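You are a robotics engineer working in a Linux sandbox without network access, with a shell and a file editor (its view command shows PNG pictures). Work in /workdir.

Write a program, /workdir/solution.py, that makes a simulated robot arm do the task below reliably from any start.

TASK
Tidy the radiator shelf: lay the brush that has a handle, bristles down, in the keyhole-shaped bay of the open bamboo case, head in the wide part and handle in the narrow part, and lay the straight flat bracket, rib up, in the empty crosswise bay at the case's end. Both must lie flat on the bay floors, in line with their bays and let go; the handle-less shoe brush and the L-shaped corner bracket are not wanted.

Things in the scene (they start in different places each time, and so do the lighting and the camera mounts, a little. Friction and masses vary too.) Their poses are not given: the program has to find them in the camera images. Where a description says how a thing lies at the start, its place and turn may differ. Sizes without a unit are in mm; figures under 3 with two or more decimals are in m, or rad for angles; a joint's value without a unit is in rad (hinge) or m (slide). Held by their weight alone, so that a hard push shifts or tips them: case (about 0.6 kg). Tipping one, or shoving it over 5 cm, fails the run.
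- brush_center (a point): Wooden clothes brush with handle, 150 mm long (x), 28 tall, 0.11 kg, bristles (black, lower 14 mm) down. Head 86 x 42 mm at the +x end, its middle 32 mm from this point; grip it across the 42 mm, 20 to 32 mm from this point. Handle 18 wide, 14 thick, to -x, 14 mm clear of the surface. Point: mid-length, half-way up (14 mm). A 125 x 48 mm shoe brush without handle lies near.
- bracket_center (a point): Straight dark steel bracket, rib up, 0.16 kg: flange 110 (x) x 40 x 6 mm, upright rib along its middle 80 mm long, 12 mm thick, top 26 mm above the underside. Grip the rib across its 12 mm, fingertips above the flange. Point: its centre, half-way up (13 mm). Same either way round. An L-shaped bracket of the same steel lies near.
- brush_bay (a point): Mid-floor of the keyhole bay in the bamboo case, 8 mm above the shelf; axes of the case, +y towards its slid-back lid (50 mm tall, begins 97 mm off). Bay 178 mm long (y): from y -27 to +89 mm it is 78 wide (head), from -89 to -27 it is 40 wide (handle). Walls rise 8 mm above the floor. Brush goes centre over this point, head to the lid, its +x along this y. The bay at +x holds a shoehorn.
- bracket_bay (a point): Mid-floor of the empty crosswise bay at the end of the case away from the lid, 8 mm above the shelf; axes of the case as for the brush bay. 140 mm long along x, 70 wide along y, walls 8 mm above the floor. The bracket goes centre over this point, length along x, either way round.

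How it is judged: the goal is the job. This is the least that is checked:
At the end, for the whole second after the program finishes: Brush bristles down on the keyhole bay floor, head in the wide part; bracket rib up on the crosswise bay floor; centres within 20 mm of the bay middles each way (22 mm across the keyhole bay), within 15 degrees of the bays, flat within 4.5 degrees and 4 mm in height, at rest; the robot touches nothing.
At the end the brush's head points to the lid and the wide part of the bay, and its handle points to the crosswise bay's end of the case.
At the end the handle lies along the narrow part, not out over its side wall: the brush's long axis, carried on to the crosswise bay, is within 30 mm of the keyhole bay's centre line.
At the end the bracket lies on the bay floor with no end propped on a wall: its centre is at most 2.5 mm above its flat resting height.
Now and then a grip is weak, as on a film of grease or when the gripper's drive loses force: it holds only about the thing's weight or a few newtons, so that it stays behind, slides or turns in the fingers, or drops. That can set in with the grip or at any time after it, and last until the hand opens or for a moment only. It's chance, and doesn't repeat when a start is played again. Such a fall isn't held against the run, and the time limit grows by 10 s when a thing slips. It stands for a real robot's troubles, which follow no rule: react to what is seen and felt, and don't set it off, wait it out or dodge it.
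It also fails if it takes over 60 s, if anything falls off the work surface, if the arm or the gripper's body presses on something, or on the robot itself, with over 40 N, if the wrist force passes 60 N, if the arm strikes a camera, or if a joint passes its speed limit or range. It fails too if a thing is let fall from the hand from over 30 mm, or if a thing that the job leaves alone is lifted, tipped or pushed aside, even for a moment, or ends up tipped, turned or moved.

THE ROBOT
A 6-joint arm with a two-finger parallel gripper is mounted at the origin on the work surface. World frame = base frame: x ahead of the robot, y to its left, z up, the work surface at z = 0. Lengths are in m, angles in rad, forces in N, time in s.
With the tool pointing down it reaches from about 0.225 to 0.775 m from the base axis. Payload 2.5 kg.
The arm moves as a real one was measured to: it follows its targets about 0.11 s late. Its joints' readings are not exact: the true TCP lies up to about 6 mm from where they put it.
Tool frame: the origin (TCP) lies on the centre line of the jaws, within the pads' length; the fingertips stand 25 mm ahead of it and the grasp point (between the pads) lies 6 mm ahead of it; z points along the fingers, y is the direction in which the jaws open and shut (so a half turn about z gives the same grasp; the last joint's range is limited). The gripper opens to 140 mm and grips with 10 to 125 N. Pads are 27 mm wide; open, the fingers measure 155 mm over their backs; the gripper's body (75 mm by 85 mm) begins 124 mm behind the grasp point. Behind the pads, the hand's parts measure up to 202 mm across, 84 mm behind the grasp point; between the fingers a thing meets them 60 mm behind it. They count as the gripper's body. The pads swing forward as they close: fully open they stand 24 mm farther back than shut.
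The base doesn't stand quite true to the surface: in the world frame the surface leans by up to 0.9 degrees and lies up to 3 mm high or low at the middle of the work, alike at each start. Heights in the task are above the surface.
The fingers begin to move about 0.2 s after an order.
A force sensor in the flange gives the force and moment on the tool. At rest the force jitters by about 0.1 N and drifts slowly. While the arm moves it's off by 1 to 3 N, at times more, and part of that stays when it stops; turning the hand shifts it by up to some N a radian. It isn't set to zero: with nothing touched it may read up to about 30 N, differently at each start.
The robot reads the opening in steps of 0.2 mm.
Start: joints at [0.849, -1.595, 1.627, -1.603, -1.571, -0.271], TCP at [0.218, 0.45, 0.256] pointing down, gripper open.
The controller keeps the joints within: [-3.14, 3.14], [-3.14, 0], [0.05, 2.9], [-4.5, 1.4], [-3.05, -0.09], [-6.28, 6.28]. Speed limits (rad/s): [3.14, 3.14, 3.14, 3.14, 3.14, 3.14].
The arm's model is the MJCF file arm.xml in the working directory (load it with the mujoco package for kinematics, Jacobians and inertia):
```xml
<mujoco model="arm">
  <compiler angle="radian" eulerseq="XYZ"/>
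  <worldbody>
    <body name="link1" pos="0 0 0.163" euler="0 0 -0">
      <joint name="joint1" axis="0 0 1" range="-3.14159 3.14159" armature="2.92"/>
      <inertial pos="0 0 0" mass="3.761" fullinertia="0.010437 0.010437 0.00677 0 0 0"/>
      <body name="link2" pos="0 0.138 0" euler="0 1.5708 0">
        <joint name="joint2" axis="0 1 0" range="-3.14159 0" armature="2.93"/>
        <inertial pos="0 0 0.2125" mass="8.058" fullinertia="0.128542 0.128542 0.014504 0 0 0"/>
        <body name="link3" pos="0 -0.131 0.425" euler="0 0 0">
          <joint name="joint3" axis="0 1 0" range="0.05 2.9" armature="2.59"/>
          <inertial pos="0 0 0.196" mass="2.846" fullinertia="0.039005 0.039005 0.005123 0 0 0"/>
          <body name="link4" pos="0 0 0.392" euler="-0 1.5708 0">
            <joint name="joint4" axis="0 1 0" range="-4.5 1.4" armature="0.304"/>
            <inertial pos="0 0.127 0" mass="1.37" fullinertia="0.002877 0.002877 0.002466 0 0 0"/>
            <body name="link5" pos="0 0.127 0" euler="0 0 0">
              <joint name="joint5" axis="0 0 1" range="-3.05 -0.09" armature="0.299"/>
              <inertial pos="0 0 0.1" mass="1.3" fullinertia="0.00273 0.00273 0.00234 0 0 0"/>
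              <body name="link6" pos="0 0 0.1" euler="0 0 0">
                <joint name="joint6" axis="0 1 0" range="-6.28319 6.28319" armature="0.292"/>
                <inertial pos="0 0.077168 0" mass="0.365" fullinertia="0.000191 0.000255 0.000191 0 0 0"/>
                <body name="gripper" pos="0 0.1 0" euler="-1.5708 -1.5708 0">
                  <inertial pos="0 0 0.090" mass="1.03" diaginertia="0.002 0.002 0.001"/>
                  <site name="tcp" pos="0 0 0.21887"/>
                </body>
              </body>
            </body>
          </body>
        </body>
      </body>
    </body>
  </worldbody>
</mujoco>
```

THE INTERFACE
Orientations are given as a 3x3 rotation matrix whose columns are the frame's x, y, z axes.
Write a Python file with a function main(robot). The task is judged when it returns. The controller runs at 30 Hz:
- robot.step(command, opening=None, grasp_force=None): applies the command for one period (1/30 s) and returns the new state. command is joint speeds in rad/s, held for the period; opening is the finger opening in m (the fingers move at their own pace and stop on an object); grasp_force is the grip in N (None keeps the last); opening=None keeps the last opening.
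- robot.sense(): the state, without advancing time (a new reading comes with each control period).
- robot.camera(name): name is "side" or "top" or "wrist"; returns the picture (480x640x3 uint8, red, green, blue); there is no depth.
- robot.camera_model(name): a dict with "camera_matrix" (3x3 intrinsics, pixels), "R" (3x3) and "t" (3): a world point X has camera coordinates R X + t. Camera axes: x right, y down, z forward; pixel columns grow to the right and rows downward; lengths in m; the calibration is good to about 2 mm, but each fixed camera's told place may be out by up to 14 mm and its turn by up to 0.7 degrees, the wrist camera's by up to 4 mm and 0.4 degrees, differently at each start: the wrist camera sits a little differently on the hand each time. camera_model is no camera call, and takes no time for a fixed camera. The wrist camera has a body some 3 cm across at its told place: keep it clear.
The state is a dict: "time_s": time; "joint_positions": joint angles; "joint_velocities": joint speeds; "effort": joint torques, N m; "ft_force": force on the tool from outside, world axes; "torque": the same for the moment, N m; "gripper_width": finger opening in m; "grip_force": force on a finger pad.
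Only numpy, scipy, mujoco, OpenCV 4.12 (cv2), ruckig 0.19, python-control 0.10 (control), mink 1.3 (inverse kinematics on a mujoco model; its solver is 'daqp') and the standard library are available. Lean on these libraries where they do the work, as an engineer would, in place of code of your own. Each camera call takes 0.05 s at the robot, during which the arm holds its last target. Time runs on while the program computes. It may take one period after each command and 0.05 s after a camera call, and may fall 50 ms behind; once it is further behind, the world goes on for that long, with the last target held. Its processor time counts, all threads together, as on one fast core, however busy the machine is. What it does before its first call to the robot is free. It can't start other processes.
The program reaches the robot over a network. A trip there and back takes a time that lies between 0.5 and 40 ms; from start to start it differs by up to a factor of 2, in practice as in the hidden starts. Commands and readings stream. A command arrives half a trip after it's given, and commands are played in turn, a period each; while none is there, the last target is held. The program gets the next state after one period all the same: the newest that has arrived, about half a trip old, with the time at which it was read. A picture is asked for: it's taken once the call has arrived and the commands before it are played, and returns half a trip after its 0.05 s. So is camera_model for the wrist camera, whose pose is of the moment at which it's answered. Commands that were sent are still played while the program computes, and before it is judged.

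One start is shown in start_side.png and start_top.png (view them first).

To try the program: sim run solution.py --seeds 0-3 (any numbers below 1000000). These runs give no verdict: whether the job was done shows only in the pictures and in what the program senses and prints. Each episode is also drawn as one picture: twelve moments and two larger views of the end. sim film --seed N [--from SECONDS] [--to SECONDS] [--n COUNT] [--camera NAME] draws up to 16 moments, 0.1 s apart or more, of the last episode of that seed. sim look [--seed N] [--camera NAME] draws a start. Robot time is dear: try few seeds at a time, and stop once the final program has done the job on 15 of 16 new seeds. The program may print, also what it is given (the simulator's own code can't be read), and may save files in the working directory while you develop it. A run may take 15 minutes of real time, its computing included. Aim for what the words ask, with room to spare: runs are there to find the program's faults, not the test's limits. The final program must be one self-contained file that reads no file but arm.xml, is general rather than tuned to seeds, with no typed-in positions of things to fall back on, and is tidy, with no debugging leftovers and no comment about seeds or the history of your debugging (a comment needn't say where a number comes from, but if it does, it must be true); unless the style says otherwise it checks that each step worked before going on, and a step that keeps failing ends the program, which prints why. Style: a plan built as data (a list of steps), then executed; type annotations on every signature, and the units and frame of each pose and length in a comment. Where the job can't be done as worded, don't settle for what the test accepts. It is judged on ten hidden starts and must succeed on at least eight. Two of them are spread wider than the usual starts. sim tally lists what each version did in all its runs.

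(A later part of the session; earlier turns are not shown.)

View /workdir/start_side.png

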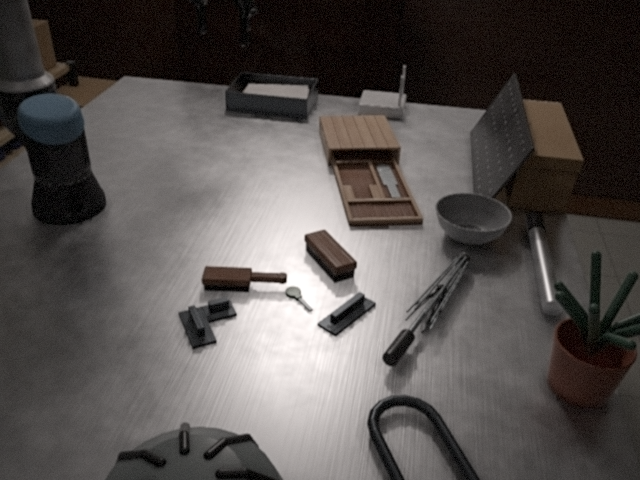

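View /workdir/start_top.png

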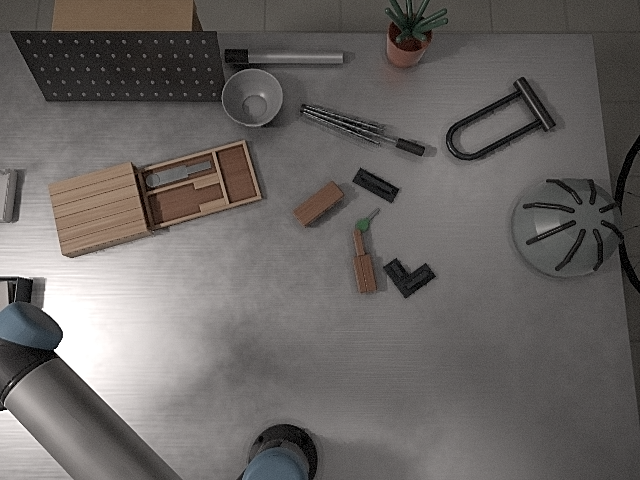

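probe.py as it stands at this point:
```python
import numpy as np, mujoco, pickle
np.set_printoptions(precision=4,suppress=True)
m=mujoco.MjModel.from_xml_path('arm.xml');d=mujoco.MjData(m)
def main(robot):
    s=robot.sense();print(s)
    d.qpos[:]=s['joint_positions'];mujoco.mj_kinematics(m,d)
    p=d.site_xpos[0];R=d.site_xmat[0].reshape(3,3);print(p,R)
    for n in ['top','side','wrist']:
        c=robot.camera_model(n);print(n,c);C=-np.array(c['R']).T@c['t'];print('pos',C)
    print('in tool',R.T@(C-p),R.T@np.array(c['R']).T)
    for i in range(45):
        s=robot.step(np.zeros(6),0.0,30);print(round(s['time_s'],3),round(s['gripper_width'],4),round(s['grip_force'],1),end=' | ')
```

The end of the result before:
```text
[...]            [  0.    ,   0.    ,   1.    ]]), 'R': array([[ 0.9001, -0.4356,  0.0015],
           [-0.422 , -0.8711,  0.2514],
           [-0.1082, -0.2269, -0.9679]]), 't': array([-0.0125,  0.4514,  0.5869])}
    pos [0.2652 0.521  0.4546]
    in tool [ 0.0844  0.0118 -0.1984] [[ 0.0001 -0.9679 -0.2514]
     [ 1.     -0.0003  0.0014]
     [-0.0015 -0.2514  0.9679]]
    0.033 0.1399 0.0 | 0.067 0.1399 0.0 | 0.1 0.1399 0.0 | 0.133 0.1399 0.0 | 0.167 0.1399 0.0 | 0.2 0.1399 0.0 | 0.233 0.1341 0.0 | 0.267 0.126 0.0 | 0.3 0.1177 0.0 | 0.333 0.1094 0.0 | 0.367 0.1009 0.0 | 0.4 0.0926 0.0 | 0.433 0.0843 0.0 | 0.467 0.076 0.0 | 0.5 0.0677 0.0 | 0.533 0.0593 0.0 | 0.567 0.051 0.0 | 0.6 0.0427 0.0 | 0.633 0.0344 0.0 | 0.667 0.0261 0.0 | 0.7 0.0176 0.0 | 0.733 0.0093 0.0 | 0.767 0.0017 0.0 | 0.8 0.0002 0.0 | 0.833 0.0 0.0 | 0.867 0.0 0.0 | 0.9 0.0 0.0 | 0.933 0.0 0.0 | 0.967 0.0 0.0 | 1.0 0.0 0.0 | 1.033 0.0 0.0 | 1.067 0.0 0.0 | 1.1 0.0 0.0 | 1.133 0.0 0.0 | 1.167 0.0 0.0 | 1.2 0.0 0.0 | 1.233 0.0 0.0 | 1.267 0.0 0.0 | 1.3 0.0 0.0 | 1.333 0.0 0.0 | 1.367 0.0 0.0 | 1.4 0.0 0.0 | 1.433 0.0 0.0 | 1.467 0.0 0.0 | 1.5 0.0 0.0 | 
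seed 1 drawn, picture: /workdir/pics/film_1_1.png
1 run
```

```bash
cd /workdir; cat > probe.py <<'E'
import numpy as np, mujoco, pickle, time
from scipy.spatial.transform import Rotation as Ro
np.set_printoptions(precision=4,suppress=True)
m=mujoco.MjModel.from_xml_path('arm.xml');d=mujoco.MjData(m)
def fk(q):
    d.qpos[:]=q;mujoco.mj_kinematics(m,d);mujoco.mj_comPos(m,d);return d.site_xpos[0].copy(),d.site_xmat[0].reshape(3,3).copy()
def down(y): return np.array([[np.cos(y),np.sin(y),0],[np.sin(y),-np.cos(y),0],[0,0,-1]])
def ik(q,p,R):
    q=q.copy()
    for i in range(3):
        a,b=fk(q);J=np.zeros((6,6));mujoco.mj_jacSite(m,d,J[:3],J[3:],0)
        q+=np.linalg.solve(J,np.r_[p-a,Ro.from_matrix(R@b.T).as_rotvec()])
    return q
def main(robot):
    s=robot.sense();q=s['joint_positions'].copy();out=[]
    def snap(n):
        out.append(dict(name=n,img=robot.camera(n),cam=robot.camera_model(n),tcp=fk(robot.sense()['joint_positions'])))
    snap('top');snap('side');snap('wrist')
    p,R=fk(q);cur=np.r_[p,np.arctan2(R[1,0],R[0,0])]
    for tg,T,o in [([.53,.2,.2,1.57],1.5,.14),([.53,.15,.12,1.57],.8,.14),([.47,.22,.14,0],1.3,.14),([.47,-.15,.2,0],1.3,.14),([.47,-.12,.11,0],.8,.06),([.52,-.12,.12,-1.57],1.3,.0)]:
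        n=int(T*30);tg=np.array(tg)
        for i in range(1,n+1):
            u=i/n;u=u**3*(10-15*u+6*u*u);x=cur+(tg-cur)*u
            qn=ik(q,x[:3],down(x[3]));s=robot.step((qn-q)*30,o);q=qn
        cur=tg;e=[]
        for i in range(12):
            s=robot.step(np.zeros(6));e.append(np.linalg.norm(fk(s['joint_positions'])[0]-tg[:3])*1000)
        print(np.round(e,1),s['ft_force'])
        snap('wrist')
    pickle.dump(out,open('d/p%d.pkl'%(out[0]['cam']['camera_matrix'][0,0]*1000),'wb'))
E
sim run probe.py --seeds 0-3; ls d
```

```text
seed 0: ran (11.25 s)
  peaks (forces smoothed over 0.04 s; joint_speed as a share of its limit): {'wrist_N': 1.7, 'joint_speed': 0.77}
  printed:
    [1.3 0.6 0.3 0.2 0.1 0.  0.  0.  0.  0.  0.  0. ] [  2.7681  13.7763 -23.194 ]
    [1.5 0.8 0.4 0.2 0.1 0.  0.  0.  0.  0.  0.  0. ] [  3.1101  13.9513 -22.6506]
    [0.5 0.2 0.1 0.  0.  0.  0.  0.  0.  0.  0.  0. ] [ 14.7133   6.6308 -23.1272]
    [1.7 0.9 0.4 0.2 0.1 0.  0.  0.  0.  0.  0.  0. ] [ 14.5051   7.4534 -22.7571]
    [1.6 0.8 0.4 0.2 0.1 0.1 0.  0.  0.  0.  0.  0. ] [ 14.4671   6.9203 -22.2567]
    [0.2 0.1 0.1 0.  0.  0.  0.  0.  0.  0.  0.  0. ] [  7.2479  -5.2975 -23.1354]
seed 1: ran (11.2 s)
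  peaks (forces smoothed over 0.04 s; joint_speed as a share of its limit): {'wrist_N': 1.71, 'joint_speed': 0.77}
  printed:
    [1.1 0.5 0.3 0.1 0.1 0.  0.  0.  0.  0.  0.  0. ] [  2.971  -10.2618  -5.84  ]
    [1.3 0.7 0.3 0.1 0.1 0.  0.  0.  0.  0.  0.  0. ] [  3.8438 -10.0156  -5.3044]
    [0.4 0.2 0.1 0.  0.  0.  0.  0.  0.  0.  0.  0. ] [ -4.1485 -13.4611  -5.6759]
    [1.5 0.7 0.3 0.2 0.1 0.  0.  0.  0.  0.  0.  0. ] [ -4.1429 -12.871   -5.9955]
    [1.3 0.7 0.3 0.2 0.1 0.  0.  0.  0.  0.  0.  0. ] [ -4.4146 -13.7301  -4.862 ]
    [0.2 0.1 0.1 0.  0.  0.  0.  0.  0.  0.  0.  0. ] [-7.7214 -4.6014 -5.5416]
seed 2: ran (11.21 s)
  peaks (forces smoothed over 0.04 s; joint_speed as a share of its limit): {'wrist_N': 1.71, 'joint_speed': 0.77}
  printed:
    [1.1 0.5 0.3 0.1 0.1 0.  0.  0.  0.  0.  0.  0. ] [ -0.8868  -3.9447 -19.7542]
    [1.3 0.7 0.3 0.1 0.1 0.  0.  0.  0.  0.  0.  0. ] [ -0.3987  -4.0604 -18.9387]
    [0.4 0.2 0.1 0.1 0.  0.  0.  0.  0.  0.  0.  0. ] [ -1.9749  -6.5051 -19.54  ]
    [1.5 0.7 0.3 0.1 0.1 0.  0.  0.  0.  0.  0.  0. ] [ -3.0002  -5.8486 -19.573 ]
    [1.4 0.7 0.3 0.2 0.1 0.  0.  0.  0.  0.  0.  0. ] [ -2.7601  -6.2874 -19.0185]
    [0.2 0.1 0.1 0.  0.  0.  0.  0.  0.  0.  0.  0. ] [ -5.5744  -4.3407 -19.2781]
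seed 3: ran (11.19 s)
  peaks (forces smoothed over 0.04 s; joint_speed as a share of its limit): {'wrist_N': 1.7, 'joint_speed': 0.77}
  printed:
    [1.1 0.5 0.2 0.1 0.1 0.  0.  0.  0.  0.  0.  0. ] [5.3762 0.2808 0.3058]
    [1.3 0.7 0.3 0.1 0.1 0.  0.  0.  0.  0.  0.  0. ] [5.9188 0.6548 0.5056]
    [0.4 0.2 0.1 0.  0.  0.  0.  0.  0.  0.  0.  0. ] [ 7.0546 -2.3861  0.0485]
    [1.5 0.7 0.3 0.1 0.1 0.  0.  0.  0.  0.  0.  0. ] [ 6.682  -1.316   0.3072]
    [1.3 0.7 0.3 0.2 0.1 0.  0.  0.  0.  0.  0.  0. ] [ 6.8566 -2.5033  0.252 ]
    [0.2 0.1 0.1 0.  0.  0.  0.  0.  0.  0.  0.  0. ] [ 4.0627 -3.4479  0.3191]
seed 0 drawn, picture: /workdir/pics/film_5_0.png
seed 1 drawn, picture: /workdir/pics/film_5_1.png
seed 2 drawn, picture: /workdir/pics/film_5_2.png
seed 3 drawn, picture: /workdir/pics/film_5_3.png
4 run
p504332.pkl
```

```bash
cd /workdir; python -c "
import cv2,numpy as np,pickle
np.set_printoptions(precision=4,suppress=True)
o=pickle.load(open('d/p504332.pkl','rb'))
I=[v['img'][...,::-1] for v in o[3:]]
for v in o[2:]:
  c=v['cam'];p,R=v['tcp'];print(R.T@(-c['R'].T@c['t']-p),(R.T@c['R'].T)[:,2],c['camera_matrix'][:2].ravel())
cv2.imwrite('m.png',np.vstack([np.hstack(I[0:2]),np.hstack(I[2:4]),np.hstack(I[4:6])]))"
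```

View /workdir/m.png

```text
[ 0.0845  0.0118 -0.1984] [-0.2514  0.0014  0.9679] [400.3513   0.     310.3223   0.     400.3513 243.9374]
[ 0.0844  0.0118 -0.1984] [-0.2514  0.0015  0.9679] [400.3513   0.     310.3223   0.     400.3513 243.9374]
[ 0.0844  0.0118 -0.1984] [-0.2514  0.0014  0.9679] [400.3513   0.     310.3223   0.     400.3513 243.9374]
[ 0.0844  0.0118 -0.1984] [-0.2514  0.0015  0.9679] [400.3513   0.     310.3223   0.     400.3513 243.9374]
[ 0.0845  0.0118 -0.1984] [-0.2514  0.0014  0.9679] [400.3513   0.     310.3223   0.     400.3513 243.9374]
[ 0.0845  0.0118 -0.1984] [-0.2514  0.0014  0.9679] [400.3513   0.     310.3223   0.     400.3513 243.9374]
[ 0.0845  0.0118 -0.1984] [-0.2514  0.0014  0.9679] [400.3513   0.     310.3223   0.     400.3513 243.9374]
```

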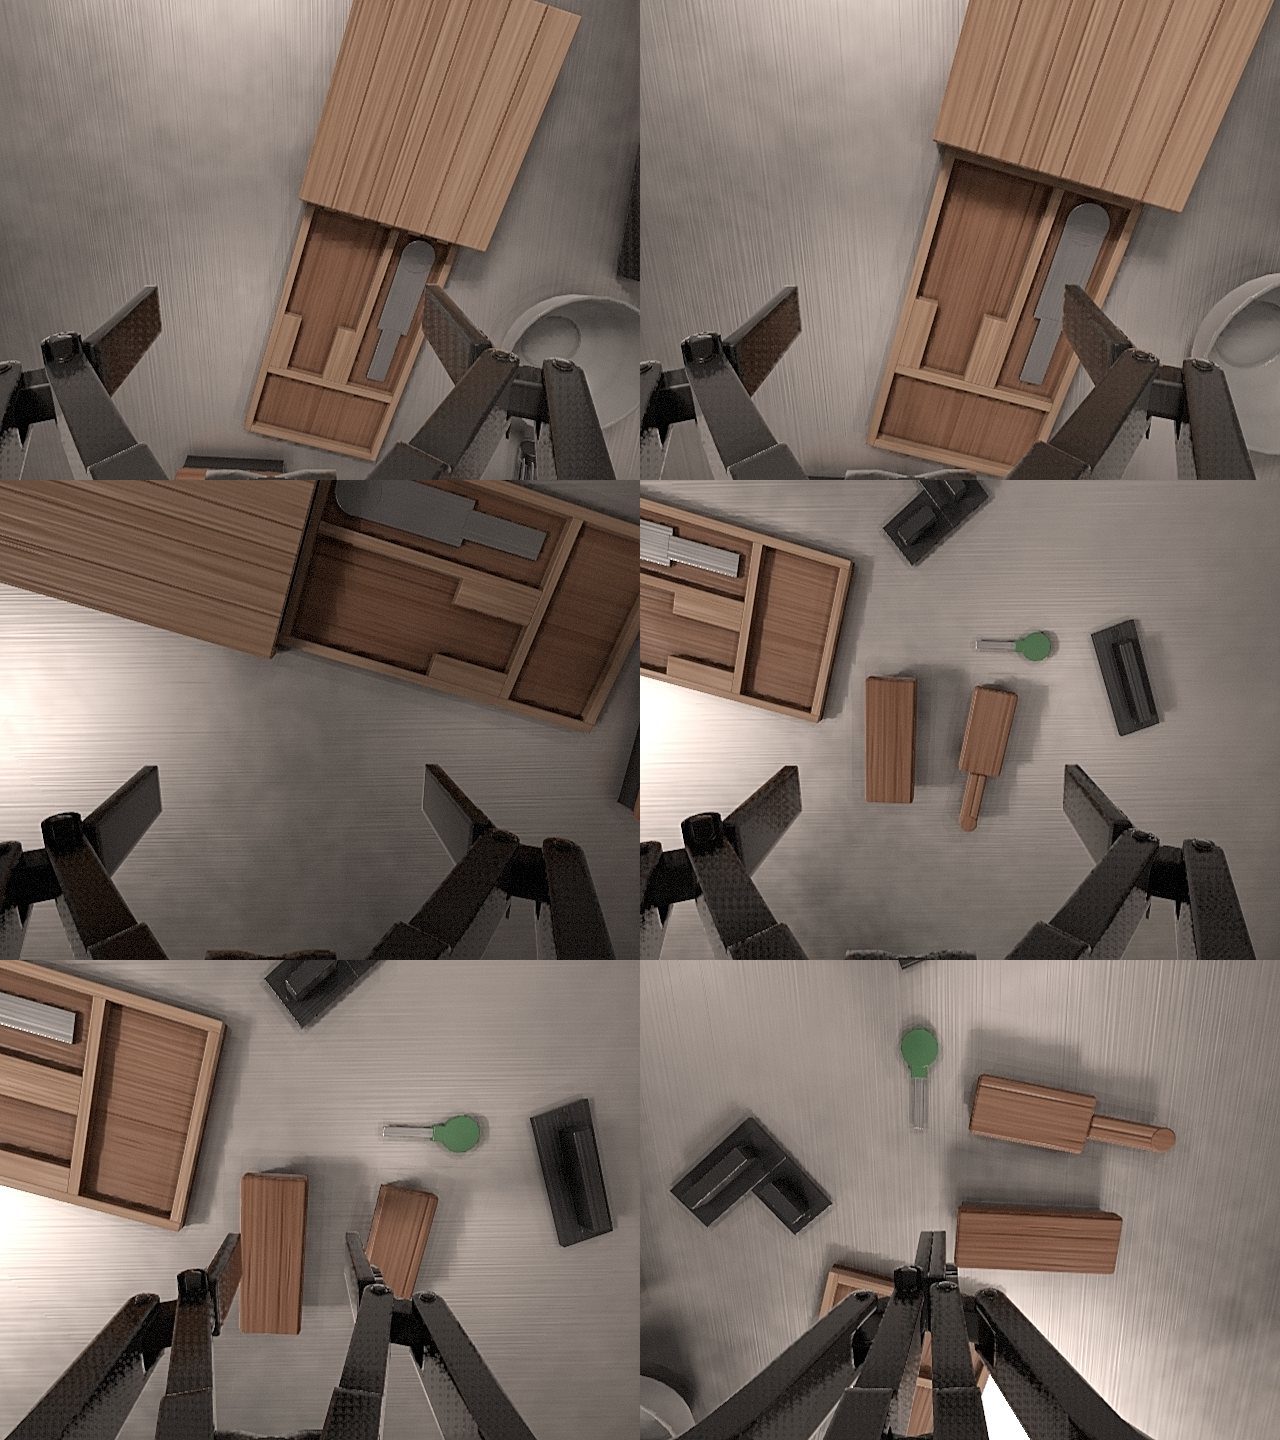

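```bash
cd /workdir; cat > r.py <<'E'
import cv2,numpy as np,pickle
o=pickle.load(open('d/p504332.pkl','rb'))
def back(v,uv,z):
    c=v['cam'];C=-c['R'].T@c['t'];r=c['R'].T@np.linalg.inv(c['camera_matrix'])@np.r_[uv,1];return C+r*(z-C[2])/r[2]
def rect(v,ctr,yaw,z,W,H,res):
    c=v['cam'];ex=np.array([np.cos(yaw),np.sin(yaw),0]);ey=np.array([-np.sin(yaw),np.cos(yaw),0])
    O=np.r_[ctr[:2],z]-ex*W/2*res+ey*H/2*res
    M=c['camera_matrix']@np.c_[c['R']@ex*res,-c['R']@ey*res,c['R']@O+c['t']]
    im=cv2.warpPerspective(v['img'][...,::-1].copy(),M,(W,H),flags=cv2.INTER_CUBIC|cv2.WARP_INVERSE_MAP)
    im=cv2.convertScaleAbs(im,alpha=1.3)
    for k in range(-20,21):
        x=int(W/2+k*.02/res);y=int(H/2-k*.02/res)
        cv2.line(im,(x,0),(x,10),(0,255,0));cv2.putText(im,str(k*20),(x-8,22),0,.3,(0,255,0));cv2.line(im,(0,y),(10,y),(0,255,0));cv2.putText(im,str(k*20),(12,y+3),0,.3,(0,255,0))
    return im
a=back(o[4],(868-640,444),.016);b=back(o[4],(945-640,152),.016);ey=(b-a)/np.linalg.norm(b-a);yaw=np.arctan2(ey[1],ey[0])-np.pi/2
ex=np.array([ey[1],-ey[0],0]);ctr=a+ex*.047+ey*.175;print(ctr,yaw)
cv2.imwrite('m.png',np.hstack([rect(o[i],ctr,yaw,z,560,1160,.0005) for i,z in [(4,.016),(5,.016),(3,.05)]]))
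a=back(o[8],(975-640,1100-960),.028);b=back(o[8],(1176-640,1141-960),.028);print(np.linalg.norm(a-b));y=np.arctan2(*(a-b)[1::-1])
A=np.hstack([rect(o[i],(a+b)/2,y,.028,720,320,.00025) for i in (8,6)])
a=back(o[7],(558,1102-960),.006);b=back(o[7],(588,1238-960),.006);print(np.linalg.norm(a-b));y=np.arctan2(*(a-b)[1::-1])
B=np.hstack([rect(o[i],(a+b)/2,y,.006,720,320,.00025) for i in (7,6)])
cv2.imwrite('m2.png',np.vstack([A,B]))
E
python r.py
```

View /workdir/m.png

View /workdir/m2.png

```text
[0.55995718 0.12702025 0.016     ] -0.26801235524692224
0.1480717535591415
0.11275741134857903
```

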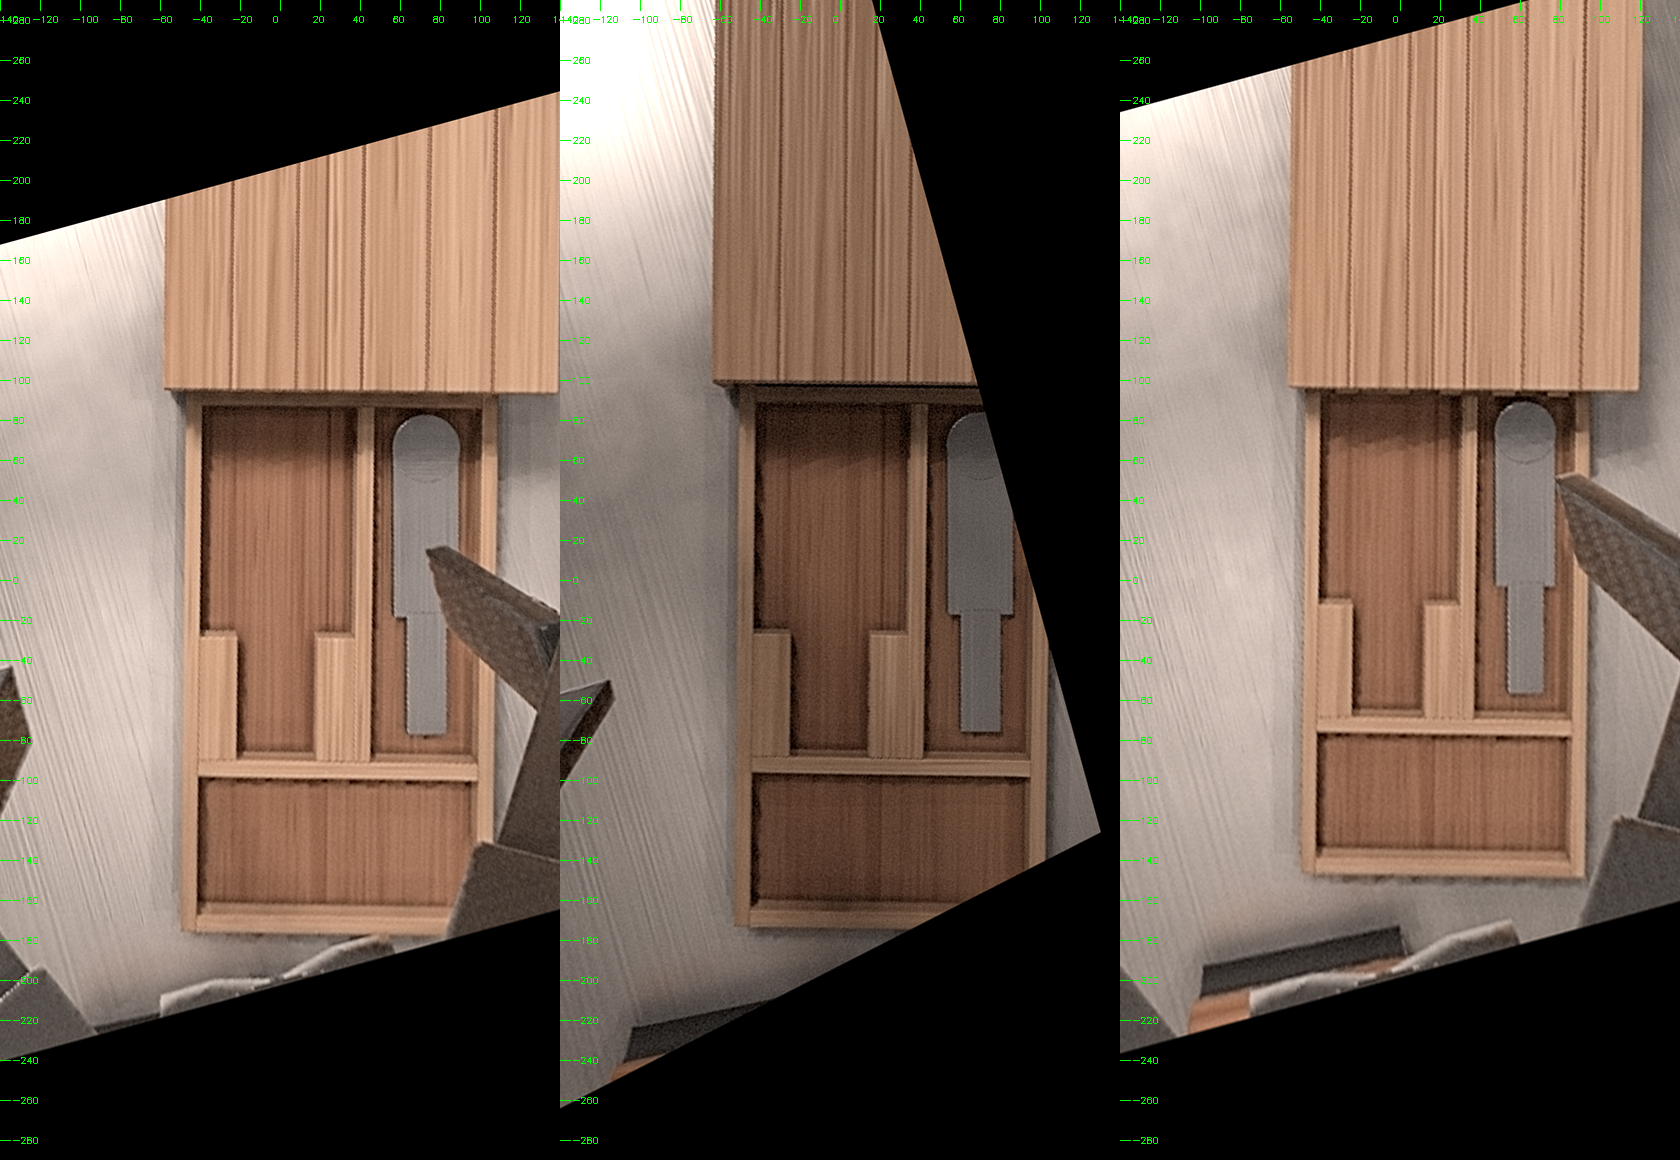

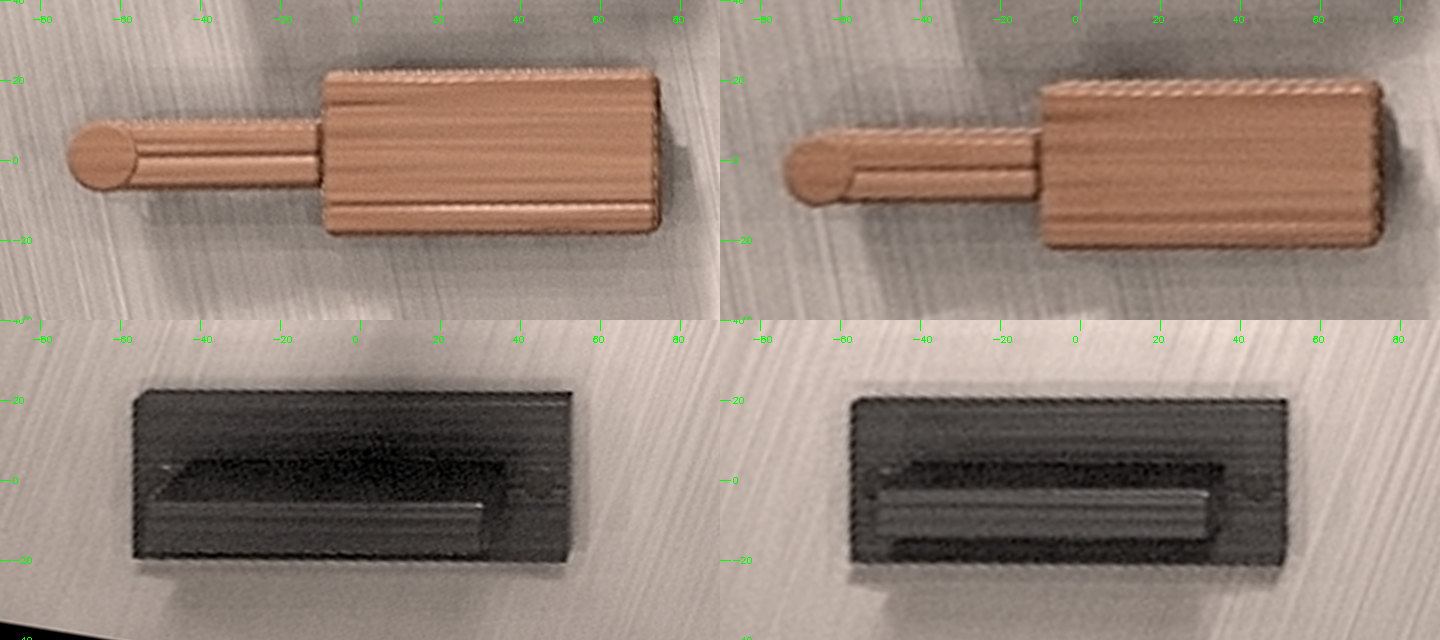

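```bash
cd /workdir; cat > part1.py <<'E'
"""Lay the handled brush and the straight bracket in their bays of the bamboo case.

The top camera finds the things roughly; their outlines are then fitted to wrist
pictures. The job is a list of steps (build_plan), each of which checks its result.

Units are m, rad, N and s unless a comment says otherwise. A pose is a 4x4 matrix that
takes points from a thing's own frame to the world (base) frame, or to the tool frame
where a comment says so. Own frames have z up and their origin on the underside: below
the centre for the brush (x to the head) and the bracket (x along it), and below the
middle of the keyhole bay for the case (y to the lid).
"""
from dataclasses import dataclass, field
from typing import Any, Callable, Optional, Sequence

import cv2
import mink
import mujoco
import numpy as np
import ruckig
from scipy.spatial.transform import Rotation

Array = np.ndarray


class StepFailed(Exception):
    """A step's check did not pass; the message says why."""


# ---------------------------------------------------------------- geometry

def make_pose(position: Sequence[float], yaw: float = 0.0, pitch: float = 0.0) -> Array:
    """Pose at a position (m, parent frame), turned about z and then its own y (rad)."""
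    pose = np.eye(4)
    pose[:3, :3] = Rotation.from_euler("ZY", [yaw, pitch]).as_matrix()
    pose[:3, 3] = position
    return pose


def transform(pose: Array, points: Array) -> Array:
    """Points (m) taken from the pose's own frame to its parent frame."""
    return points @ pose[:3, :3].T + pose[:3, 3]


def yaw_of(pose: Array) -> float:
    """Heading (rad) of the pose's x axis in its parent frame."""
    return float(np.arctan2(pose[1, 0], pose[0, 0]))


def pitch_of(pose: Array) -> float:
    """Dip (rad) of the pose's x axis below its parent frame's xy plane."""
    return float(-np.arcsin(np.clip(pose[2, 0], -1, 1)))


def tilt_of(pose: Array) -> float:
    """Angle (rad) between the pose's z axis and its parent frame's."""
    return float(np.arccos(np.clip(pose[2, 2], -1, 1)))


def wrap(angle: float, period: float = 2 * np.pi) -> float:
    """The angle (rad) brought to within half a period (rad) of zero."""
    return (angle + period / 2) % period - period / 2


def rectangle(x0: float, x1: float, y0: float, y1: float) -> list[tuple[float, float]]:
    """Corners of a rectangle, in the unit and frame of its bounds."""
    return [(x0, y0), (x1, y0), (x1, y1), (x0, y1)]


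def loop(corners: Sequence[tuple[float, float]], z: float) -> Array:
    """Level polygon (m) from corners and a height given in mm, all in a thing's frame."""
    return np.array([(x, y, z) for x, y in corners]) / 1000


def prism(corners: Sequence[tuple[float, float]], z0: float, z1: float) -> Array:
    """Vertices (m) of an upright convex prism given in mm, all in a thing's frame."""
    return np.vstack([loop(corners, z0), loop(corners, z1)])


# ---------------------------------------------------------------- what things look like

@dataclass(frozen=True, eq=False)
class Shape:
    """A thing's outline model; lengths in m, in its own frame."""
    solids: tuple[Array, ...]       # convex parts, whose joint silhouette is looked for
    hollows: tuple[Array, ...]      # rims of recesses
    plane: float                    # height at which most of the outline lies
    wooden: bool                    # light and brown, as against dark and grey
    period: float                   # rad, the turn about z after which it looks the same


KEYHOLE = [(-20, -89), (20, -89), (20, -27), (39, -27),
           (39, 89), (-39, 89), (-39, -27), (-20, -27)]                 # mm, case frame
HANDLE = [(-11, -9), (-11, 9), (-67, 9), (-72.5, 6.3), (-75, 1.5),
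          (-75, -1.5), (-72.5, -6.3), (-67, -9)]                        # mm, brush frame

CASE_SHAPE = Shape(
    solids=(prism(rectangle(-47, 109, -175, 97), 0, 16),                # tray
            prism(rectangle(-57, 119, 97, 297), 0, 50)),                # lid
    hollows=(loop(KEYHOLE, 16), loop(rectangle(47, 101, -89, 89), 16),
             loop(rectangle(-39, 101, -167, -97), 16)),
    plane=0.016, wooden=True, period=2 * np.pi)
BRUSH_SHAPE = Shape(
    solids=(prism(rectangle(-11, 75, -21, 21), 15, 27), prism(HANDLE, 15, 27)),
    hollows=(), plane=0.024, wooden=True, period=2 * np.pi)
BRACKET_SHAPE = Shape(
    solids=(prism(rectangle(-55, 55, -20, 20), 0, 6), prism(rectangle(-40, 40, -6, 6), 6, 26)),
    hollows=(), plane=0.004, wooden=False, period=np.pi)


def fingertip_reach(opening: float) -> float:
    """How far (m, tool z) the fingertips stand ahead of the TCP at an opening (m)."""
    link, offset = 0.100, 0.005     # m: a swinging link that gives the stated 24 mm
    return 0.025 - link + float(np.sqrt(link ** 2 - (opening / 2 - offset) ** 2))


def finger_solids(opening: float) -> list[Array]:
    """Convex bounds (m, tool frame) of the pads and their links at an opening (m)."""
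    half, tip = 500 * opening, 1000 * fingertip_reach(opening)          # mm, tool frame
    pad = prism(rectangle(-15, 15, half - 2, half + 10), tip - 70, tip + 2)
    links = np.vstack([loop(rectangle(-20, 20, half + 2, half + 48), tip - 60),
                       loop(rectangle(-22, 22, 0, 65), -125)])
    return [part * (1, side, 1) for part in (pad, links) for side in (1, -1)]


# ---------------------------------------------------------------- vision

EDGE_CONTRAST = 0.035       # change per pixel in the feature image that counts as an edge
# Expected errors of a guessed pose: shifts (m) and turns (rad) along its own x, y, z.
ON_PLANE = np.array([0.02, 0.02, 1e-4, 1e-3, 1e-3, 0.2])
LYING_FLAT = np.array([0.02, 0.02, 0.005, 0.008, 0.008, 0.2])
LYING_ANYHOW = np.array([0.02, 0.02, 0.02, 0.3, 0.3, 0.2])
BETWEEN_PADS = np.array([0.01, 0.003, 0.004, 0.01, 0.1, 0.01])


@dataclass
class View:
    """A picture prepared for fitting."""
    features: Array     # per pixel: log brightness and brownness
    matrix: Array       # intrinsics, pixels
    pose: Array         # the camera's pose (m, world frame)
    hidden: Array       # per pixel: non-zero where the hand is in the way

    def project(self, points: Array) -> Array:
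        """Pixels of points (m, world frame)."""
        rays = (points - self.pose[:3, 3]) @ self.pose[:3, :3] @ self.matrix.T
        return rays[..., :2] / rays[..., 2:]

    def hide(self, solid: Array) -> None:
        """Disregard the pixels covered by a convex solid (m, world frame)."""
        cv2.fillConvexPoly(self.hidden, cv2.convexHull(self.project(solid).astype(np.int32)), 1)

    def shows(self, pixels: Array) -> Array:
        """Which of the pixels are in the picture and not hidden."""
        size = np.array(self.hidden.shape[::-1])
        column, row = np.clip(np.round(pixels), 0, size - 1).astype(int).T
        return np.all((pixels > 4) & (pixels < size - 5), axis=1) & (self.hidden[row, column] == 0)


@dataclass
class Match:
    """A fitted pose (m, world frame) and the share of its outline seen as edges."""
    pose: Array
    support: float


def make_view(picture: Array, model: dict[str, Array]) -> View:
    """View from an RGB picture and the robot's camera model for it."""
    colour = cv2.GaussianBlur(picture.astype(np.float32), (0, 0), 0.8) + 8
    brightness = np.log(colour.mean(axis=2))
    brownness = 1.5 * np.log(colour[..., 0] / colour[..., 2])
    pose = np.eye(4)
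    pose[:3, :3] = np.transpose(model["R"])
    pose[:3, 3] = -pose[:3, :3] @ model["t"]
    return View(np.dstack([brightness, brownness]), np.asarray(model["camera_matrix"]), pose,
                np.zeros(picture.shape[:2], np.uint8))


def sample(image: Array, pixels: Array) -> Array:
    """The image's values at a 2-D array of pixels."""
    return cv2.remap(image, pixels.astype(np.float32), None, cv2.INTER_LINEAR,
                     borderMode=cv2.BORDER_REPLICATE)


def edge_response(shape: Shape, outward_change: Array) -> Array:
    """How much a change of the features (per pixel) looks like leaving the shape."""
    brighter, browner = outward_change[..., 0], outward_change[..., 1]
    if shape.wooden:
        return np.maximum(-browner, 0) + 0.6 * np.maximum(-brighter, 0)
    return np.maximum(brighter + np.maximum(browner, 0), 0)


def outline(shape: Shape, pose: Array, view: View, spacing: float) -> tuple[Array, Array]:
    """Points (m, world frame) about `spacing` (m) apart on the outline the shape has in
    the view at a pose, and the unit directions in the picture that lead off its material."""
    rings = []
    for solid in shape.solids:
        corners = transform(pose, solid)
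        hull = cv2.convexHull(view.project(corners).astype(np.float32), returnPoints=False)
        rings.append(corners[hull.ravel()])
    rings += [transform(pose, rim) for rim in shape.hollows]
    borders = []
    for ring in rings:
        pixels = view.project(ring)
        sides = np.roll(pixels, -1, axis=0) - pixels
        winding = np.sign(cv2.contourArea(pixels.astype(np.float32), oriented=True))
        outward = winding * sides[:, ::-1] * (1, -1) / np.linalg.norm(sides, axis=1)[:, None]
        borders.append((pixels, outward))
    all_points, all_normals = [], []
    for index, ring in enumerate(rings):
        hollow = index >= len(shape.solids)
        sides = np.roll(ring, -1, axis=0) - ring
        counts = np.round(np.linalg.norm(sides @ pose[:3, :2], axis=1) / spacing).astype(int)
        side = np.repeat(np.arange(len(ring)), counts)
        along = (np.arange(len(side)) - (np.cumsum(counts) - counts)[side] + 0.5) / counts[side]
        points = ring[side] + along[:, None] * sides[side]
        pixels = view.project(points)
        free = np.ones(len(points), bool)
        for other, (corners, outward) in enumerate(borders[:len(shape.solids)]):
            if other != (0 if hollow else index):       # hollows belong to the first solid
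                free &= ((pixels[:, None] - corners) * outward).sum(axis=2).max(axis=1) > 0.5
        all_points.append(points[free])
        all_normals.append(borders[index][1][side[free]] * (-1 if hollow else 1))
    return np.vstack(all_points), np.vstack(all_normals)


def find_edges(shape: Shape, view: View, pixels: Array, normals: Array,
               reach: float) -> tuple[Array, Array]:
    """Offset (pixels) and strength of the best edge within reach (pixels) along each normal."""
    steps = np.arange(-reach - 0.5, reach + 0.6, 0.25)
    profile = sample(view.features, pixels[:, None] + steps[:, None] * normals[:, None])
    response = edge_response(shape, profile[:, 4:] - profile[:, :-4])
    offsets = steps[2:-2]
    best = np.argmax(response * np.exp(-0.5 * (offsets / max(reach, 3.0)) ** 2), axis=1)
    return offsets[best], response[np.arange(len(best)), best]


def support(shape: Shape, pose: Array, views: Sequence[View]) -> float:
    """Share of the outline, at a pose (m, world frame), that the views show as an edge."""
    shares = []
    for view in views:
        points, normals = outline(shape, pose, view, 0.003)
        pixels = view.project(points)
        shown = view.shows(pixels)
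        offset, strength = find_edges(shape, view, pixels, normals, 3.0)
        agreement = np.minimum(strength / EDGE_CONTRAST, 1) * np.exp(-(offset / 2.0) ** 4)
        shares.append(agreement[shown].sum() / max(shown.sum(), 0.5 * len(shown)))
    return float(np.mean(shares))


def fit(shape: Shape, guess: Array, views: Sequence[View], leeway: Array,
        reaches: Sequence[float] = (8, 6, 4, 3, 2, 2)) -> Match:
    """Pull a guessed pose (m, world frame) onto the edges in the views by reweighted least
    squares. `leeway` is the guess's expected error, `reaches` each round's range (pixels)."""
    pose, moved = guess, np.zeros(6)
    for reach in reaches:
        stiffness, pull = np.diag(leeway ** -2.0), -moved / leeway ** 2
        for view in views:
            points, normals = outline(shape, pose, view, 0.003)
            pixels = view.project(points)
            offset, strength = find_edges(shape, view, pixels, normals, reach)
            weight = view.shows(pixels) * np.minimum(strength / (2 * EDGE_CONTRAST), 1) ** 2
            weight = 0.5 * weight / (1 + (offset / (0.4 * reach)) ** 2)
            axes = np.broadcast_to(pose[:3, :3].T[:, None], (3, len(points), 3))
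            motions = np.vstack([axes, np.cross(axes, points - pose[:3, 3])])
            slopes = ((view.project(points + 1e-5 * motions) - pixels) * normals).sum(axis=2) / 1e-5
            stiffness += (slopes * weight) @ slopes.T
            pull += (slopes * weight) @ offset
        change = np.linalg.solve(stiffness, pull)
        nudge = make_pose(change[:3])
        nudge[:3, :3] = Rotation.from_rotvec(change[3:]).as_matrix()
        pose, moved = pose @ nudge, moved + change
    return Match(pose, support(shape, pose, views))


def material_map(shape: Shape, features: Array) -> Array:
    """For each pixel, from 0 to 1, whether its colour could be the shape's."""
    brown = np.clip((features[..., 1] - 0.35) / 0.3, 0, 1)
    return brown if shape.wooden else 1 - brown


def search(shape: Shape, view: View, centre: Sequence[float], half_size: Sequence[float],
           cell: float, count: int) -> list[Array]:
    """The `count` likeliest flat poses (m, world frame) of the shape within a rectangle
    (centre and half_size: m, world x and y), tried at every turn on a grid of `cell` (m)."""
    radius = max(np.linalg.norm(solid[:, :2], axis=1).max() for solid in shape.solids)
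    margin = int((radius + 0.03) / cell)
    nx, ny = (2 * np.round(np.divide(half_size, cell)) + 1).astype(int)
    xs = centre[0] + cell * (np.arange(nx + 2 * margin) - nx // 2 - margin)
    ys = centre[1] + cell * (np.arange(ny + 2 * margin) - ny // 2 - margin)
    ground = np.stack(np.broadcast_arrays(xs[None], ys[:, None], shape.plane), axis=2)
    plan = sample(view.features, view.project(ground))
    d_dy, d_dx = np.gradient(plan, axis=(0, 1))
    sectors = 16
    layers = []
    for angle in np.arange(sectors) * 2 * np.pi / sectors:
        along, across = float(np.cos(angle)), float(np.sin(angle))
        response = edge_response(shape, along * d_dx + across * d_dy)
        response -= 0.7 * np.abs(along * d_dy - across * d_dx).max(axis=2)
        layer = cv2.dilate(np.clip(response / (2 * EDGE_CONTRAST), 0, 1), np.ones((2, 2)))
        layers.append(cv2.blur(layer, (2, 2), anchor=(0, 0)))
    material = material_map(shape, plan)

    # A far-off camera looking along z draws the outline in the grid's own axes.
    plan_view = View(plan, np.diag([1e5, 1e5, 1]), make_pose((0, 0, -100)), view.hidden)
    points, normals = outline(shape, np.eye(4), plan_view, radius / 10)
    inner = points[::3, :2] - 0.004 * normals[::3]
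    best, best_yaw = np.zeros((ny, nx), np.float32), np.zeros((ny, nx))
    for yaw in np.arange(0, shape.period, min(2.5 * cell / radius, 0.1)):
        turn = make_pose((0, 0, 0), yaw)[:2, :2]
        directions = (np.arctan2(normals[:, 1], normals[:, 0]) + yaw) * sectors / (2 * np.pi)
        sources = [layers[k] for k in np.round(directions).astype(int) % sectors]
        spots = np.round(np.vstack([points[:, :2], inner]) @ turn.T / cell).astype(int) + margin
        score = np.zeros_like(best)
        for source, (column, row) in zip(sources + [material] * len(inner), spots):
            score += source[row:row + ny, column:column + nx]
        best_yaw[score > best] = yaw
        best = np.maximum(best, score)
    poses = []
    for _ in range(count):
        column, row = cv2.minMaxLoc(best)[3]
        poses.append(make_pose((xs[column + margin], ys[row + margin], 0), best_yaw[row, column]))
        cv2.circle(best, (column, row), int(0.2 * radius / cell), 0, -1)
    return poses
E
cat > dbg.py <<'E'
import cv2,numpy as np
def draw(S,img,view,items,sc=1):
    im=cv2.resize(img[...,::-1].copy(),None,fx=sc,fy=sc,interpolation=cv2.INTER_CUBIC)
    cs,_=cv2.findContours(cv2.resize(view.hidden,None,fx=sc,fy=sc),cv2.RETR_LIST,cv2.CHAIN_APPROX_SIMPLE);cv2.drawContours(im,cs,-1,(255,100,0),1)
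    for sh,pose in items:
        p,n=S.outline(sh,pose,view,.004)
        for u in view.project(p): cv2.circle(im,tuple(np.round((u+.5)*sc-.5).astype(int)),1 if sc>1 else 0,(0,255,0),-1)
    return im
def fmt(S,m): return '%s y%.1f p%.1f t%.1f s%.2f'%(np.round(m.pose[:3,3]*1000,1),np.degrees(S.yaw_of(m.pose)),np.degrees(S.pitch_of(m.pose)),np.degrees(S.tilt_of(m.pose)),m.support)
E
cat > t1.py <<'E'
import part1 as S,pickle,time,numpy as np,cv2
from dbg import *
from r import back
o=pickle.load(open('d/p504332.pkl','rb'))
print('lid',np.linalg.norm(back(o[3],(581,16),.05)-back(o[3],(486,250),.05)),np.linalg.norm(back(o[3],(301,198),.05)-back(o[3],(486,250),.05)))
V=[S.make_view(v['img'],v['cam']) for v in o]
for v,w,op in zip(V[2:],o[2:],[.14]*5+[.06,0]):
    T=np.eye(4);T[:3,3],T[:3,:3]=w['tcp']
    for s in S.finger_solids(op): v.hide(S.transform(T,s))
it={i:[] for i in range(9)}
for sh,cell,vs in[(S.CASE_SHAPE,.004,[3,4,5]),(S.BRUSH_SHAPE,.003,[6,8]),(S.BRACKET_SHAPE,.003,[6,7])]:
    t=time.time();P=S.search(sh,V[0],(.48,0),(.32,.6),cell,6);t1=time.time()
    M=[S.fit(sh,p,[V[0]],S.ON_PLANE,(3,2,2)) for p in P];print(t1-t,time.time()-t1)
    for m in M:print(fmt(S,m))
    m=max(M,key=lambda m:m.support);it[0].append((sh,m.pose))
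    for i in vs:
        t=time.time();p=S.search(sh,V[i],m.pose[:2,3],(.04,.04),cell*.6,1)[0];f=S.fit(sh,p,[V[i]],S.LYING_FLAT);print('  w',i,fmt(S,f),time.time()-t);it[i].append((sh,f.pose))
    print('  all',fmt(S,S.fit(sh,f.pose,[V[i] for i in vs[:2]],S.LYING_ANYHOW)))
I=[draw(S,o[i]['img'],V[i],it[i],1.5) for i in (0,4,7,8)]
cv2.imwrite('m.png',np.vstack([np.hstack(I[:2]),np.hstack(I[2:])]))
E
python t1.py
```

View /workdir/m.png

```text
[0.55995718 0.12702025 0.016     ] -0.26801235524692224
0.1480717535591415
0.11275741134857903
lid 0.19763491894112872 0.1733461769849704
0.36495471000671387 0.03646993637084961
[564.3 131.4   0. ] y-17.4 p-0.0 t0.0 s0.95
[602.9  47.2  -0. ] y162.5 p0.0 t0.0 s0.65
[581.4 198.7  -0. ] y-18.9 p0.0 t0.0 s0.56
[622.6 102.8   0. ] y161.3 p-0.0 t0.0 s0.51
[540.6  56.1  -0. ] y-17.5 p0.0 t0.0 s0.63
[660.8 248.1   0. ] y165.8 p-0.0 t0.0 s0.58
  w 3 [559.9 125.9  -0.8] y-16.0 p-0.3 t0.3 s0.95 0.17873859405517578
  w 4 [558.5 125.4  -0.8] y-16.0 p-0.2 t0.3 s0.95 0.1738893985748291
  w 5 [555.7 128.   -0.8] y-16.0 p-0.2 t0.4 s0.96 0.17322802543640137
  all [559.  125.4  -1.1] y-16.0 p-0.4 t0.4 s0.94
0.1589984893798828 0.010983705520629883
[ 423.6 -185.3   -0. ] y-12.0 p0.0 t0.0 s0.99
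[595.1  90.4  -0. ] y-109.6 p-0.0 t0.0 s0.77
[623.  202.2  -0. ] y174.0 p-0.0 t0.0 s0.78
[597.6 100.    0. ] y-108.9 p0.0 t0.0 s0.77
[610.7 204.5  -0. ] y174.2 p0.0 t0.0 s0.78
[601.  118.6  -0. ] y-111.4 p0.0 t0.0 s0.57
  w 6 [ 415.9 -192.3   -4.2] y-10.6 p-0.0 t0.0 s0.99 0.03919529914855957
  w 8 [ 417.6 -188.3   -3.7] y-10.6 p0.0 t0.0 s0.99 0.03898215293884277
  all [ 419.7 -193.6    4.7] y-10.6 p-5.3 t10.1 s0.67
0.12054181098937988 0.01015019416809082
[ 501.7 -332.3   -0. ] y19.0 p0.0 t0.0 s0.98
[ 502.1 -332.3   -0. ] y20.3 p0.0 t0.0 s0.98
[ 504.1 -339.3   -0. ] y30.7 p0.0 t0.0 s0.66
[ 662.5 -151.8   -0. ] y129.4 p-0.0 t0.0 s0.85
[ 684.9 -157.3   -0. ] y39.3 p0.0 t0.0 s0.82
[ 801.2 -100.7   -0. ] y93.2 p0.0 t0.0 s0.81
  w 6 [ 496.9 -338.2   -4.8] y20.7 p-0.1 t0.1 s1.00 0.02459549903869629
  w 7 [ 496.8 -338.5   -5.2] y20.6 p-0.1 t0.1 s1.00 0.02443408966064453
  all [ 496.9 -338.    -4.4] y20.9 p-0.8 t0.9 s1.00
```

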